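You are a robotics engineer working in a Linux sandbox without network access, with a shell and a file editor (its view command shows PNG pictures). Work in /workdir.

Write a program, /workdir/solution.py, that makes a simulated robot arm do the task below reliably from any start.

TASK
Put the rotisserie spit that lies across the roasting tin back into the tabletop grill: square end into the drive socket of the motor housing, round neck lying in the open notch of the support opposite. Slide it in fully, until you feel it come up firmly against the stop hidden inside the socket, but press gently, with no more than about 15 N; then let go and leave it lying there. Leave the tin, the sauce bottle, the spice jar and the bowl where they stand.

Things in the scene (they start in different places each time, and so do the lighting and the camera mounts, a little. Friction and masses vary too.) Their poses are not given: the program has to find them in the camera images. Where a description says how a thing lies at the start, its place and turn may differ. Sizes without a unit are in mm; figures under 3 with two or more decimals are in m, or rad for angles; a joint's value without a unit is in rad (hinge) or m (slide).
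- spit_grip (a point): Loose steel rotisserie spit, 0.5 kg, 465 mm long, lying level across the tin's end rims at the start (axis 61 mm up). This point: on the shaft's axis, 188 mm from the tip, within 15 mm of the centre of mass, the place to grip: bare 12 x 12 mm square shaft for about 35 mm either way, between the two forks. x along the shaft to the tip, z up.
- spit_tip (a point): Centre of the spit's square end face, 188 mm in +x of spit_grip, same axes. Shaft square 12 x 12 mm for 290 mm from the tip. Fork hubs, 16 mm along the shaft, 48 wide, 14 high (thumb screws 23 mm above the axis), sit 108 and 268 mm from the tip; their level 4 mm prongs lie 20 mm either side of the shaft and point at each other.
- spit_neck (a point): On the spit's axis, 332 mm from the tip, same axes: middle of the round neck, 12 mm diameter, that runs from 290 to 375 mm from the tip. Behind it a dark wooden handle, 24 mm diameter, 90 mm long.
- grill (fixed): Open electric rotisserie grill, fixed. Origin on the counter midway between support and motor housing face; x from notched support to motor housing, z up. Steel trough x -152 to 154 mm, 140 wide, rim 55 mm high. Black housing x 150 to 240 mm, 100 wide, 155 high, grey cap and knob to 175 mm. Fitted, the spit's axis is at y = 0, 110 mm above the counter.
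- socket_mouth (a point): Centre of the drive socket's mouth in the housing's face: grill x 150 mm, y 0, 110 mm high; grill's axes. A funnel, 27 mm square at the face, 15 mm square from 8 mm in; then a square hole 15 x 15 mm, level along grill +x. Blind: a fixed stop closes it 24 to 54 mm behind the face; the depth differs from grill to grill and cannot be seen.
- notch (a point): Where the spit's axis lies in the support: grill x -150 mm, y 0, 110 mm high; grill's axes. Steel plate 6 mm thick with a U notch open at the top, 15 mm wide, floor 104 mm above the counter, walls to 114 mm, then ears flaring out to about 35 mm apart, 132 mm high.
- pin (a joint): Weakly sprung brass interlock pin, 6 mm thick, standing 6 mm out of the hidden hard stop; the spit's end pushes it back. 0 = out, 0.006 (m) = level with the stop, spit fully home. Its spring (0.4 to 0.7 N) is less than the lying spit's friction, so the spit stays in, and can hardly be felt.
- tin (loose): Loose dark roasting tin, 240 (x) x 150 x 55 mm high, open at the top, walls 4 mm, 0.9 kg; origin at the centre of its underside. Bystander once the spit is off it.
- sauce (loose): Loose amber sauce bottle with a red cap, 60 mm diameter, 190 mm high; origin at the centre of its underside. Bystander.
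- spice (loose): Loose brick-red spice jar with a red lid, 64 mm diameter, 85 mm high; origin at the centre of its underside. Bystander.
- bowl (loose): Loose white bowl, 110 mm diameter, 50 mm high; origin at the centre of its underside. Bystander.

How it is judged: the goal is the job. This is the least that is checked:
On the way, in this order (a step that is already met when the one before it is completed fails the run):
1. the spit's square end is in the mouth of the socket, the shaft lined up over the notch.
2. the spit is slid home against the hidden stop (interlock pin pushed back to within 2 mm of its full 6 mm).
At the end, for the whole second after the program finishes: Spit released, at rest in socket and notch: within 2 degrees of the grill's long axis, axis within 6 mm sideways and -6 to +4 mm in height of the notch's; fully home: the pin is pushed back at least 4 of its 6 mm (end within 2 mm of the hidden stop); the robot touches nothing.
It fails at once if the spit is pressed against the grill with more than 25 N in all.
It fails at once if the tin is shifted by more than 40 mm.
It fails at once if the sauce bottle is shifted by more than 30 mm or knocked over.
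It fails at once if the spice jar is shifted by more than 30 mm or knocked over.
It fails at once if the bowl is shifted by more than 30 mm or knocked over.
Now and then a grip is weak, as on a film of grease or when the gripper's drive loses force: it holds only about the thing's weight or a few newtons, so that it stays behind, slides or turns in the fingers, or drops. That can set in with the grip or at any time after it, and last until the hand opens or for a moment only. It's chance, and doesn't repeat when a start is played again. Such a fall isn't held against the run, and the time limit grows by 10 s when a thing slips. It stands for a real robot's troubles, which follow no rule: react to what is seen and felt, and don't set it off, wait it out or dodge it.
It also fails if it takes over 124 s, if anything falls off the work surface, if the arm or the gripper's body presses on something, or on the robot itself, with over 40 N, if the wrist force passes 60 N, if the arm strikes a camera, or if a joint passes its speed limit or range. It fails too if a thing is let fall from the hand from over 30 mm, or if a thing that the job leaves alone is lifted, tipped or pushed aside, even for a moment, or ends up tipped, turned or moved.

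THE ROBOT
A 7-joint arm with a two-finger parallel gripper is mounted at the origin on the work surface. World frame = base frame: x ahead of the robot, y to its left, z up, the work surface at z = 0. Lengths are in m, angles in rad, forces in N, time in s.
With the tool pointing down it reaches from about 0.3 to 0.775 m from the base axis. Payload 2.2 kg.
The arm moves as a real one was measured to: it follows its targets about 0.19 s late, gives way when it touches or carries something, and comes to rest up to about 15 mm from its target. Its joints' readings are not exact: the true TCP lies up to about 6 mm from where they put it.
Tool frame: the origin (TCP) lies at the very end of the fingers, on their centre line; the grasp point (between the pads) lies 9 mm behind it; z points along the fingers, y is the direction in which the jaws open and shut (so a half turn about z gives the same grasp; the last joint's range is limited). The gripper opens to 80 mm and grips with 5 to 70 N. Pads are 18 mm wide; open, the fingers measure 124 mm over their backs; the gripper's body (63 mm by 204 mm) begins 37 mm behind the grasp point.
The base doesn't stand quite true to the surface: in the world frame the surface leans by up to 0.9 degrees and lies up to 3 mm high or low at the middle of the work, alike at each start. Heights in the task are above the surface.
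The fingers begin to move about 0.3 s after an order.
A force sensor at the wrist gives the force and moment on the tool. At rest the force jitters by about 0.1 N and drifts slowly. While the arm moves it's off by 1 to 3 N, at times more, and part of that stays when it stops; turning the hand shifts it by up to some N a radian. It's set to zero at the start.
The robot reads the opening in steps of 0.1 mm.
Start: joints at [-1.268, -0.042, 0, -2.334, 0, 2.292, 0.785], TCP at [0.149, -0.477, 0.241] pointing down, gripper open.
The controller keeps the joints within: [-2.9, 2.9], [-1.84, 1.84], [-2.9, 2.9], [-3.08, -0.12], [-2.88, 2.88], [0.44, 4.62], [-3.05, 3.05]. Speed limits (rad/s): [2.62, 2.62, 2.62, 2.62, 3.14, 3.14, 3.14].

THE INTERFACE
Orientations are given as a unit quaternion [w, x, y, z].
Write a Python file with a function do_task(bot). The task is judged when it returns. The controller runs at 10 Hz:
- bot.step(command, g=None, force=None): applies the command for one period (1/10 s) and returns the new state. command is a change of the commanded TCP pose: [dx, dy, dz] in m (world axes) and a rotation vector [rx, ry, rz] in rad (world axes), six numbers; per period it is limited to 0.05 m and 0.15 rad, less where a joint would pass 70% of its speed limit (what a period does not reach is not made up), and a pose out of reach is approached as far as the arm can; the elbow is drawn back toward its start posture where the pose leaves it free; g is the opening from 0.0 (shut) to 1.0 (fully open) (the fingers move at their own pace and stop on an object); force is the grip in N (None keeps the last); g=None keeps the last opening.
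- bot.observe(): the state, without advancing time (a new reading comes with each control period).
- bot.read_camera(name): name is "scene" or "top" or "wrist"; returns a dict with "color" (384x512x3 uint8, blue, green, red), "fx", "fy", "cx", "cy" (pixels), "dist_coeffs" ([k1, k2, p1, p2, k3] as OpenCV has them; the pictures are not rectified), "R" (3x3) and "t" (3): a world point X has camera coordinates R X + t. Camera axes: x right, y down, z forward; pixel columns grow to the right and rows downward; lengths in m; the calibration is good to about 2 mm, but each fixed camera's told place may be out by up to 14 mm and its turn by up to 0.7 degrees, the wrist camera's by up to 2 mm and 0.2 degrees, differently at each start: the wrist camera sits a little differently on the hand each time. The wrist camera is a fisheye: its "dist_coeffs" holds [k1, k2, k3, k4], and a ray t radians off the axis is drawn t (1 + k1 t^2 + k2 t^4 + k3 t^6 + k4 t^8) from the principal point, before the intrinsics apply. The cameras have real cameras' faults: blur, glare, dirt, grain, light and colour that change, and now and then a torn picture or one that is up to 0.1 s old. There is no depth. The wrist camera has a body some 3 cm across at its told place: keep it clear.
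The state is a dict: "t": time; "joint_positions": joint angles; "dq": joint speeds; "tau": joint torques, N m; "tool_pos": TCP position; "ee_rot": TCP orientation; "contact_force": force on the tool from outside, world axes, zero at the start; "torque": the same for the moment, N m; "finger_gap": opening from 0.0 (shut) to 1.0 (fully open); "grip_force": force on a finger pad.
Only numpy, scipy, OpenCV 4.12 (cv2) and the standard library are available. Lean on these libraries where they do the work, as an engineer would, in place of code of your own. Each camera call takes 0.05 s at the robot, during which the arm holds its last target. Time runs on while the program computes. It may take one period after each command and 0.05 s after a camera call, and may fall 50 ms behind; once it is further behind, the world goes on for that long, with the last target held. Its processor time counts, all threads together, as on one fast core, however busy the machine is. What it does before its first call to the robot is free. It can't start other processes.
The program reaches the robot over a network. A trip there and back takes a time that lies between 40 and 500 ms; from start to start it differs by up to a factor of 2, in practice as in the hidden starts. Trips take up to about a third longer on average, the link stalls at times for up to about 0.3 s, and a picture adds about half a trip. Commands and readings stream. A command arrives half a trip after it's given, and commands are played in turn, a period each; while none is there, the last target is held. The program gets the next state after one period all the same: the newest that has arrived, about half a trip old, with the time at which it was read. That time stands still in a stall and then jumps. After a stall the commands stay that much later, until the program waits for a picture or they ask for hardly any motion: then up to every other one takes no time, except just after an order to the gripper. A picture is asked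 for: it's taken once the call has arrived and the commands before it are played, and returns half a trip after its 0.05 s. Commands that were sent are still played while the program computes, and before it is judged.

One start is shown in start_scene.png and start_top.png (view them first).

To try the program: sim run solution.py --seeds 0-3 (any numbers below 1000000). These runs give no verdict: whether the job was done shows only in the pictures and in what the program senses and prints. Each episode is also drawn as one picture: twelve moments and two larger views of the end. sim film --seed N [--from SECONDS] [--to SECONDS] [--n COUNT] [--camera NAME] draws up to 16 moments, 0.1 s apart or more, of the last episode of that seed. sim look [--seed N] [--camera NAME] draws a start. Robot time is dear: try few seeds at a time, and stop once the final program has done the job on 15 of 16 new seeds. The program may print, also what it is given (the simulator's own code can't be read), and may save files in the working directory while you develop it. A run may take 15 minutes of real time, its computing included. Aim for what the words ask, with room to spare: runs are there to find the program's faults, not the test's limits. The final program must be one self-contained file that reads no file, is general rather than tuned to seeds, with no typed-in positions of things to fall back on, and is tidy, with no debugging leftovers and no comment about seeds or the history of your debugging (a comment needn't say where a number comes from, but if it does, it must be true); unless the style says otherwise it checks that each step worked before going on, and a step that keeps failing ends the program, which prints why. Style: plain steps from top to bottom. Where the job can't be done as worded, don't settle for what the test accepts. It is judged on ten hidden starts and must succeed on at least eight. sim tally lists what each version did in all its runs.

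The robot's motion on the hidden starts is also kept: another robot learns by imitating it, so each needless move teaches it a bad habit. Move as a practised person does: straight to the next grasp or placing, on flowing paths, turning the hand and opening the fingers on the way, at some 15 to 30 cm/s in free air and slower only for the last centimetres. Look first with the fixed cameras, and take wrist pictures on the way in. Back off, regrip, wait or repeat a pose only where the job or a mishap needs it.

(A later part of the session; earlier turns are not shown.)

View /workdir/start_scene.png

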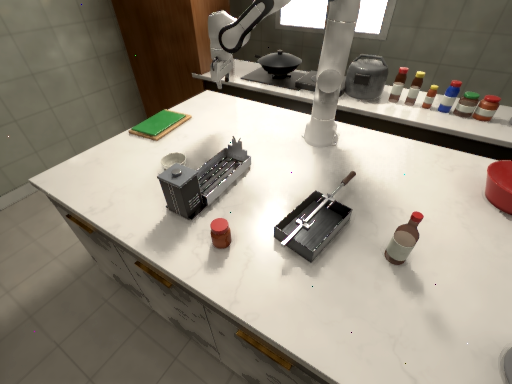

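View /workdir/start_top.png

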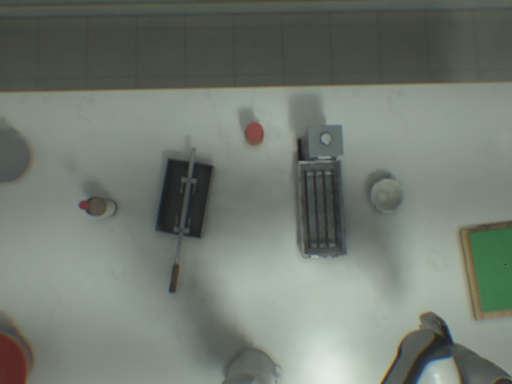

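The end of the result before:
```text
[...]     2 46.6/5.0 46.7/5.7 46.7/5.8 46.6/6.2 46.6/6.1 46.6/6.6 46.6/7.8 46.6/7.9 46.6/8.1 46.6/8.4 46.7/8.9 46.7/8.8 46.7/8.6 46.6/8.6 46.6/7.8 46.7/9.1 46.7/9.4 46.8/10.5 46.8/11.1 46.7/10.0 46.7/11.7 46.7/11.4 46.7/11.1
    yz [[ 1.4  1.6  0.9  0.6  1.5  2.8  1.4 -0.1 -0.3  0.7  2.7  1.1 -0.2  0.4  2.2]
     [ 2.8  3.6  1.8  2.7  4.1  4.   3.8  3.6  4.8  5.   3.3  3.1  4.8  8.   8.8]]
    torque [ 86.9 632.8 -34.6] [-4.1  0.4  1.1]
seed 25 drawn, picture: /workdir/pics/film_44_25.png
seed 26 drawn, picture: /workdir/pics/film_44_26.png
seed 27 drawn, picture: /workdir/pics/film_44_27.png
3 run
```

```bash
cd /workdir && rm -f data/r_*; sim run solution.py --seeds 100-103
```

```text
seed 100: ran (25.92 s, 2.01 s of it while the program computed)
  peaks (forces smoothed over 0.04 s; joint_speed as a share of its limit): {'wrist_N': 9.87, 'joint_speed': 0.25}
  printed:
    The spit is home, 40 mm deep.
seed 101: ran (26.38 s, 1.77 s of it while the program computed)
  peaks (forces smoothed over 0.04 s; joint_speed as a share of its limit): {'wrist_N': 9.23, 'joint_speed': 0.2}
  printed:
    The spit is home, 22 mm deep.
seed 102: ran (25.31 s, 1.82 s of it while the program computed)
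  peaks (forces smoothed over 0.04 s; joint_speed as a share of its limit): {'wrist_N': 10.08, 'joint_speed': 0.33}
  printed:
    The spit is home, 37 mm deep.
seed 103: ran (27.99 s, 1.22 s of it while the program computed)
  peaks (forces smoothed over 0.04 s; joint_speed as a share of its limit): {'wrist_N': 9.37, 'joint_speed': 0.2}
  printed:
    The spit is home, 46 mm deep.
seed 100 drawn, picture: /workdir/pics/film_48_100.png
seed 101 drawn, picture: /workdir/pics/film_48_101.png
seed 102 drawn, picture: /workdir/pics/film_48_102.png
seed 103 drawn, picture: /workdir/pics/film_48_103.png
4 run
```

```bash
cd /workdir && cat > dev/ends.py <<'E'
import sys,glob,cv2,numpy as np
I=[]
for s in sys.argv[1:]:
    f=sorted(glob.glob(f'pics/film_*_{s}.png'),key=lambda f:int(f.split('_')[1]))[-1]
    im=cv2.imread(f)[675:]; im=(255*(im/255)**.7).astype('uint8')
    im=np.hstack([im[:380,150:450],im[:380,600:]]); cv2.putText(im,s,(5,370),0,.8,(0,255,255),2); I.append(im)
cv2.imwrite('m.png',np.vstack([np.hstack(I[i:i+2]) for i in range(0,len(I),2)]))
E
python3 dev/ends.py 100 101 102 103
```

View /workdir/m.png

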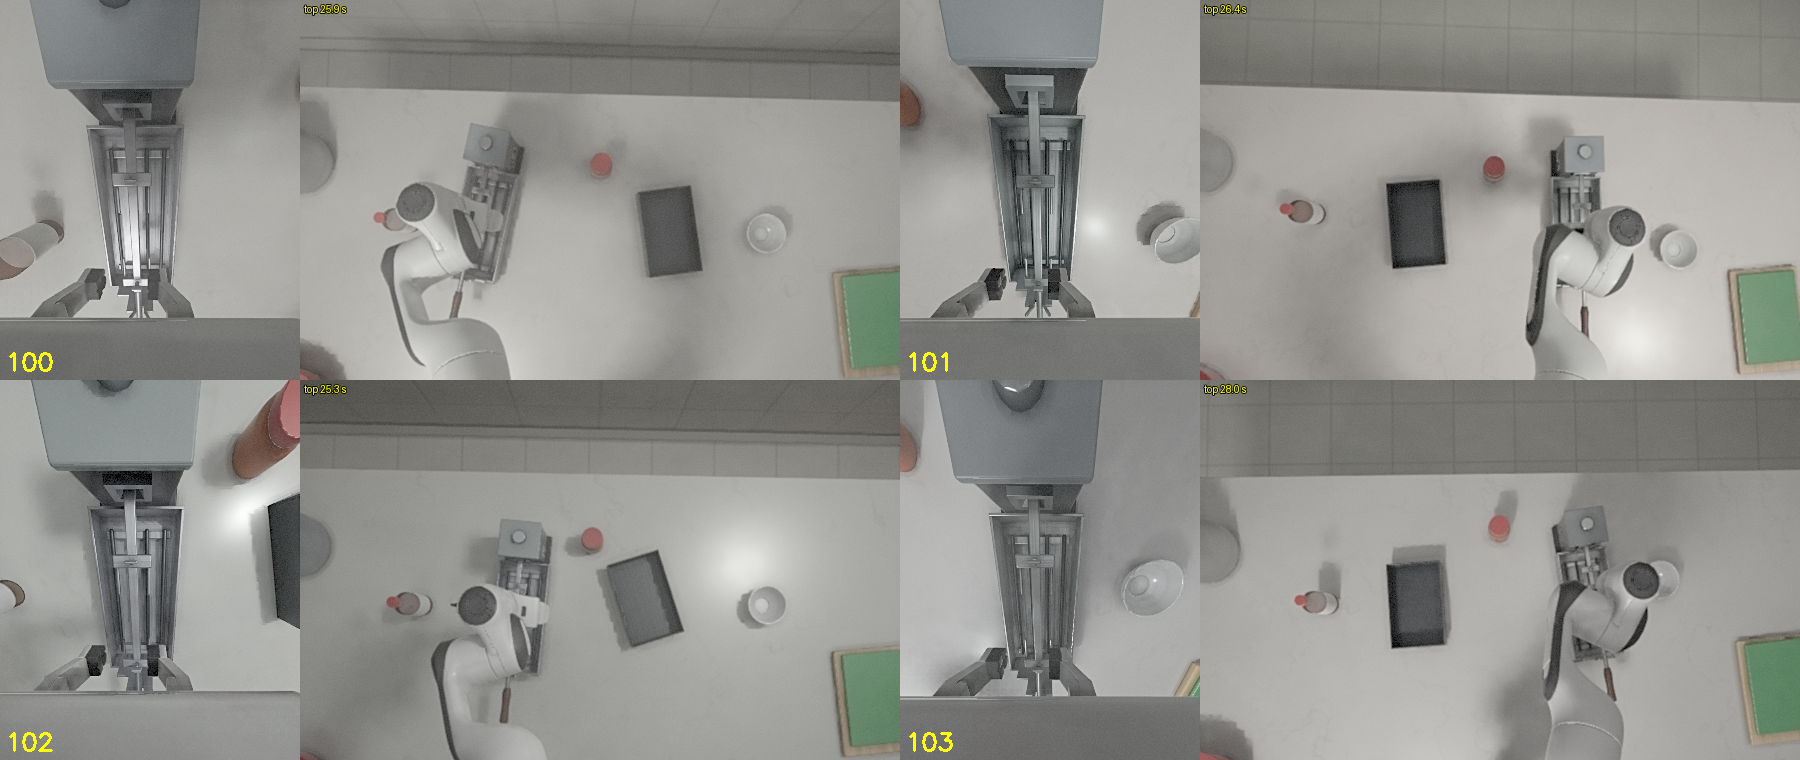

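```bash
cd /workdir && sim run solution.py --seeds 104-109 | grep -v drawn; python3 dev/ends.py 104 105 106 107 108 109
```

View /workdir/m.png

```text
seed 104: ran (29.01 s, 1.61 s of it while the program computed)
  peaks (forces smoothed over 0.04 s; joint_speed as a share of its limit): {'wrist_N': 9.89, 'joint_speed': 0.23}
  printed:
    The spit is home, 45 mm deep.
seed 105: ran (28.29 s, 1.03 s of it while the program computed)
  peaks (forces smoothed over 0.04 s; joint_speed as a share of its limit): {'wrist_N': 10.38, 'joint_speed': 0.2}
  printed:
    The spit is home, 30 mm deep.
seed 106: ran (27.52 s, 1.46 s of it while the program computed)
  peaks (forces smoothed over 0.04 s; joint_speed as a share of its limit): {'wrist_N': 10.14, 'joint_speed': 0.18}
  printed:
    The spit is home, 26 mm deep.
seed 107: ran (26.87 s, 1.38 s of it while the program computed)
  peaks (forces smoothed over 0.04 s; joint_speed as a share of its limit): {'wrist_N': 10.16, 'joint_speed': 0.21}
  printed:
    The spit is home, 25 mm deep.
seed 108: ran (27.58 s, 0.97 s of it while the program computed)
  peaks (forces smoothed over 0.04 s; joint_speed as a share of its limit): {'wrist_N': 11.54, 'joint_speed': 0.22}
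  printed:
    The spit is home, 26 mm deep.
seed 109: ran (29.42 s, 0.94 s of it while the program computed)
  peaks (forces smoothed over 0.04 s; joint_speed as a share of its limit): {'wrist_N': 10.8, 'joint_speed': 0.2}
  printed:
    The spit is home, 27 mm deep.
6 run
```

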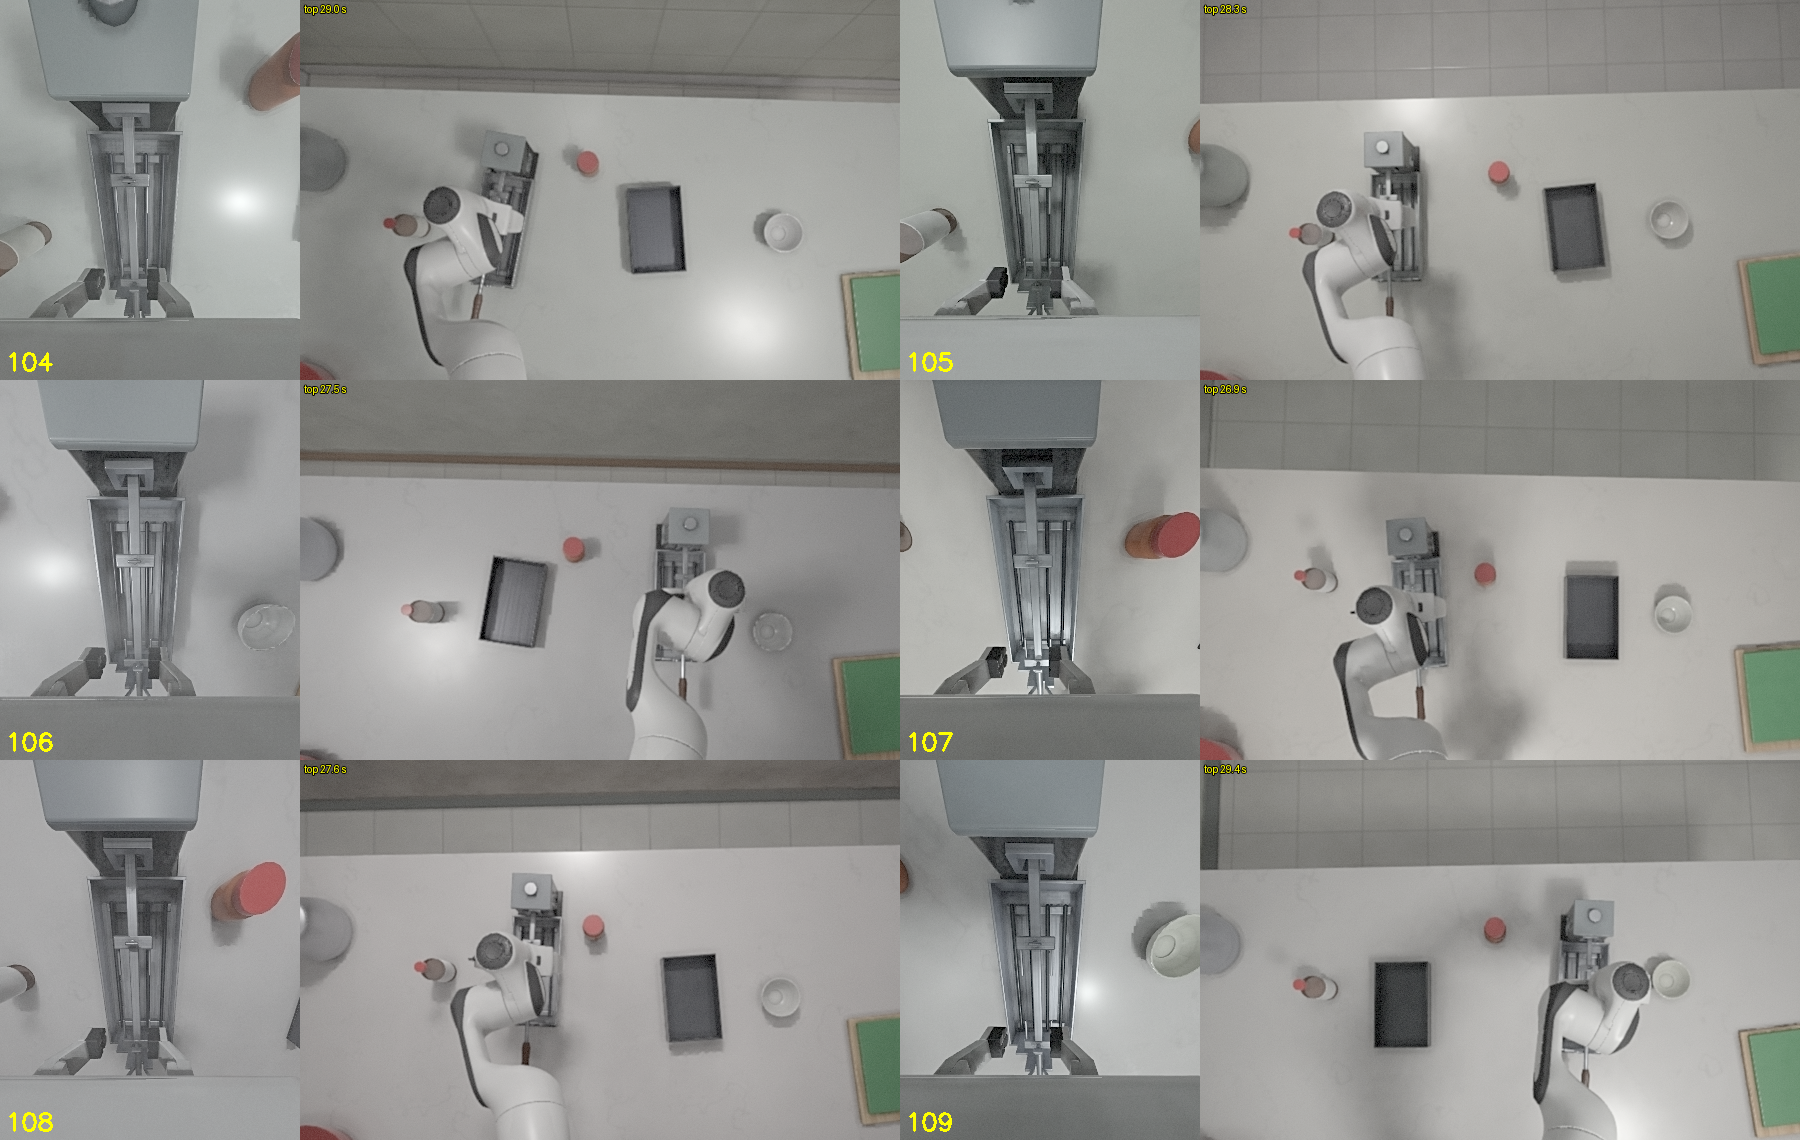

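```bash
cd /workdir && sim run solution.py --seeds 110-115 | grep -v drawn; python3 dev/ends.py 110 111 112 113 114 115; sim run dev/probe.py --seeds 107-108 | grep '^    [12] \|^seed.*ran\| end '; sim tally | tail -8
```

View /workdir/m.png

```text
seed 110: ran (27.43 s, 1.68 s of it while the program computed)
  peaks (forces smoothed over 0.04 s; joint_speed as a share of its limit): {'wrist_N': 9.82, 'joint_speed': 0.2}
  printed:
    The spit is home, 41 mm deep.
seed 111: ran (28.48 s, 1.61 s of it while the program computed)
  peaks (forces smoothed over 0.04 s; joint_speed as a share of its limit): {'wrist_N': 9.55, 'joint_speed': 0.21}
  printed:
    The spit is home, 33 mm deep.
seed 112: ran (26.63 s, 1.27 s of it while the program computed)
  peaks (forces smoothed over 0.04 s; joint_speed as a share of its limit): {'wrist_N': 10.81, 'joint_speed': 0.21}
  printed:
    The spit is home, 44 mm deep.
seed 113: ran (27.52 s, 1.72 s of it while the program computed)
  peaks (forces smoothed over 0.04 s; joint_speed as a share of its limit): {'wrist_N': 9.62, 'joint_speed': 0.2}
  printed:
    The spit is home, 27 mm deep.
seed 114: ran (25.16 s, 1.14 s of it while the program computed)
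  peaks (forces smoothed over 0.04 s; joint_speed as a share of its limit): {'wrist_N': 9.74, 'joint_speed': 0.2}
  printed:
    The spit is home, 27 mm deep.
seed 115: ran (26.56 s, 0.8 s of it while the program computed)
  peaks (forces smoothed over 0.04 s; joint_speed as a share of its limit): {'wrist_N': 9.71, 'joint_speed': 0.23}
  printed:
    The spit is home, 26 mm deep.
6 run
seed 107: ran (49.5 s, 0.74 s of it while the program computed)
       20.7 end True 0.4 [25.  -0.7  1.3  0.7  0.1 -0.1] [-8.2 -1.6  5. ]
    1 10.7/-1.0 9.1/-0.8 7.7/-1.0 6.2/-1.0 5.9/-0.8 5.9/-0.8 5.9/-0.9 5.9/-0.8 5.9/-0.8 5.9/-0.5 5.9/-0.6 5.9/-0.3 5.9/-0.4 5.9/-0.4 5.9/-0.2 5.9/-0.1 5.9/0.1 6.0/0.4 6.0/0.7 6.1/0.5 6.1/0.6 6.2/0.3 6.2/0.4 6.3/0.2 6.3/-0.0 6.5/0.3 6.9/0.3 7.5/0.6 8.2/0.5 8.8/0.4 9.5/0.7 10.1/0.5 10.8/0.5 11.5/0.8 12.0/0.3 12.8/0.6 13.5/0.8 14.1/0.7 14.8/0.7 15.5/0.8 16.2/0.5 16.8/0.7 17.5/0.5 18.2/0.6 18.8/0.4 19.0/0.8 19.5/0.9 20.1/0.9 20.6/1.1 21.3/1.4 21.8/1.1 22.4/1.4 22.9/1.2 23.4/1.4 24.0/1.2 24.6/1.1 24.9/1.8 24.9/2.2 24.9/2.8 25.0/3.2 25.0/3.1 25.0/3.8 25.0/3.8 25.0/4.5 25.0/5.0
    2 25.0/5.2 25.0/5.8 25.1/5.9 25.1/6.0 25.0/6.3 25.1/7.8 25.1/8.8 25.1/9.3 25.1/9.4 25.1/9.2 25.1/8.5 25.1/8.2 25.1/8.5 25.1/8.8 25.1/8.1 25.0/5.7 25.1/6.5 25.1/5.8 25.0/6.6 25.0/7.9 25.0/8.9 25.0/9.9 25.0/10.0
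seed 108: ran (50.2 s, 0.88 s of it while the program computed)
       21.15 end True 0.7 [23.6  1.7 -5.1  0.8  0.6 -0.2] [-9.9 -2.1  2.5]
    1 9.6/-0.9 8.1/-0.5 6.8/-0.9 4.9/-0.5 4.1/-0.2 4.1/-0.5 4.1/-0.2 4.2/-0.1 4.2/-0.1 4.2/-0.1 4.2/0.3 4.2/0.4 4.2/0.5 4.2/0.3 4.2/0.4 4.3/0.4 4.3/0.3 4.4/0.0 4.5/0.0 4.6/0.0 4.8/0.0 5.1/0.3 5.3/0.4 5.6/0.2 5.9/0.1 6.4/0.2 6.7/-0.0 7.3/-0.1 7.8/0.2 8.3/0.1 8.8/0.3 9.4/0.3 10.2/0.6 10.8/0.3 11.4/0.6 12.1/0.4 12.8/0.3 13.4/0.7 14.1/0.8 14.7/0.6 15.4/0.7 16.1/0.4 16.7/0.4 17.2/0.5 17.6/1.1 18.1/1.2 18.7/1.2 19.3/0.8 19.9/1.2 20.5/1.1 21.1/1.2 21.6/1.2 22.2/1.0 22.7/1.1 23.2/1.4 23.5/1.7 23.5/2.2 23.5/2.5 23.5/2.9 23.5/3.2 23.5/3.5 23.5/4.1 23.6/4.7 23.6/4.8 23.6/5.1
    2 23.6/5.5 23.6/6.4 23.6/6.5 23.6/7.0 23.6/7.6 23.6/7.0 23.6/8.9 23.7/10.2 23.7/10.3 23.6/9.7 23.6/8.1 23.6/7.7 23.6/7.8 23.6/8.2 23.6/8.7 23.6/7.9 23.6/8.8 23.5/8.6 23.5/8.0 23.4/5.7 23.5/9.5 23.5/10.5 23.6/11.2
version 15, dev/f_weak_70.py: 1 runs, on seeds 19; peak wrist force 10 N, highest fall 0 mm, largest shift of a thing to be left alone 0 mm
version 16, dev/f_drop_45.py: 1 runs, on seeds 20; peak wrist force 10 N, highest fall 34 mm, largest shift of a thing to be left alone 0 mm
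version 17, dev/f_drop_62.py: 1 runs, on seeds 21; peak wrist force 12 N, highest fall 14 mm, largest shift of a thing to be left alone 0 mm
version 18, dev/f_drop_80.py: 1 runs, on seeds 22; peak wrist force 9 N, highest fall 13 mm, largest shift of a thing to be left alone 0 mm
version 19, dev/f_drop_22.py: 1 runs, on seeds 23; peak wrist force 10 N, highest fall 140 mm, largest shift of a thing to be left alone 0 mm
version 20, dev/try.py: 4 runs, on seeds 24-27; peak wrist force 10 N, highest fall 0 mm, largest shift of a thing to be left alone 0 mm
version 21, dev/probe.py: 5 runs, on seeds 25-27,107-108; peak wrist force 13 N, highest fall 0 mm, largest shift of a thing to be left alone 0 mm
version 22, solution.py as it stands: 16 runs, on seeds 100-115; peak wrist force 12 N, highest fall 0 mm, largest shift of a thing to be left alone 0 mm
```

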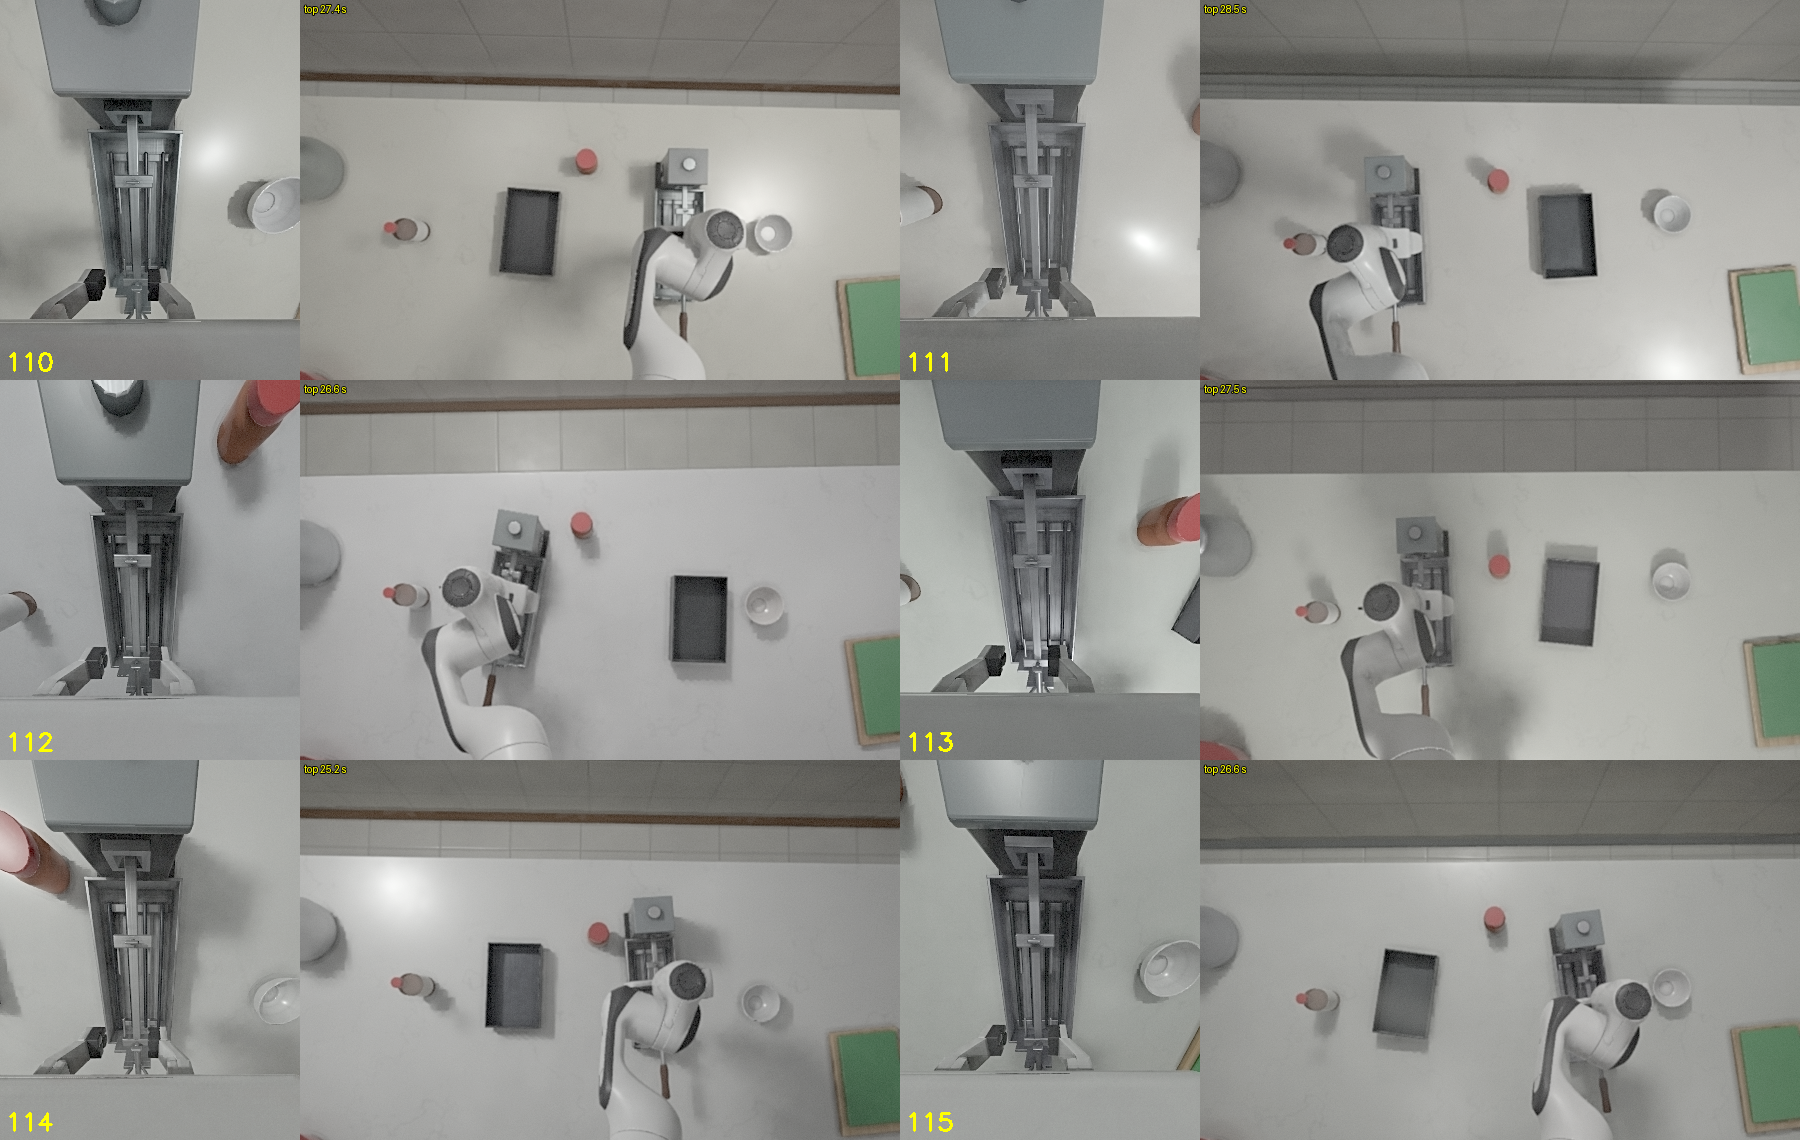

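```bash
cd /workdir && sim tally | sed -n 8,15p; python3 -m pyflakes solution.py; grep -n -i 'debug\|seed\|#D\|open(\|pickle' solution.py; head -16 solution.py
```

```text
version 17, dev/f_drop_62.py: 1 runs, on seeds 21; peak wrist force 12 N, highest fall 14 mm, largest shift of a thing to be left alone 0 mm
version 18, dev/f_drop_80.py: 1 runs, on seeds 22; peak wrist force 9 N, highest fall 13 mm, largest shift of a thing to be left alone 0 mm
version 19, dev/f_drop_22.py: 1 runs, on seeds 23; peak wrist force 10 N, highest fall 140 mm, largest shift of a thing to be left alone 0 mm
version 20, dev/try.py: 4 runs, on seeds 24-27; peak wrist force 10 N, highest fall 0 mm, largest shift of a thing to be left alone 0 mm
version 21, dev/probe.py: 5 runs, on seeds 25-27,107-108; peak wrist force 13 N, highest fall 0 mm, largest shift of a thing to be left alone 0 mm
version 22, solution.py as it stands: 16 runs, on seeds 100-115; peak wrist force 12 N, highest fall 0 mm, largest shift of a thing to be left alone 0 mm
"""Put the rotisserie spit back into the grill.

The spit and the grill are found by fitting edge models, first to the fixed cameras' pictures and
then to wrist pictures taken on the way in. The spit goes in tip first with the handle a little
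raised, is laid down into the notch, and is pushed home by feel.
"""
import itertools

import cv2
import numpy as np
from scipy.interpolate import BPoly
from scipy.spatial.transform import Rotation

MM = 1e-3
DEG = np.pi / 180
```

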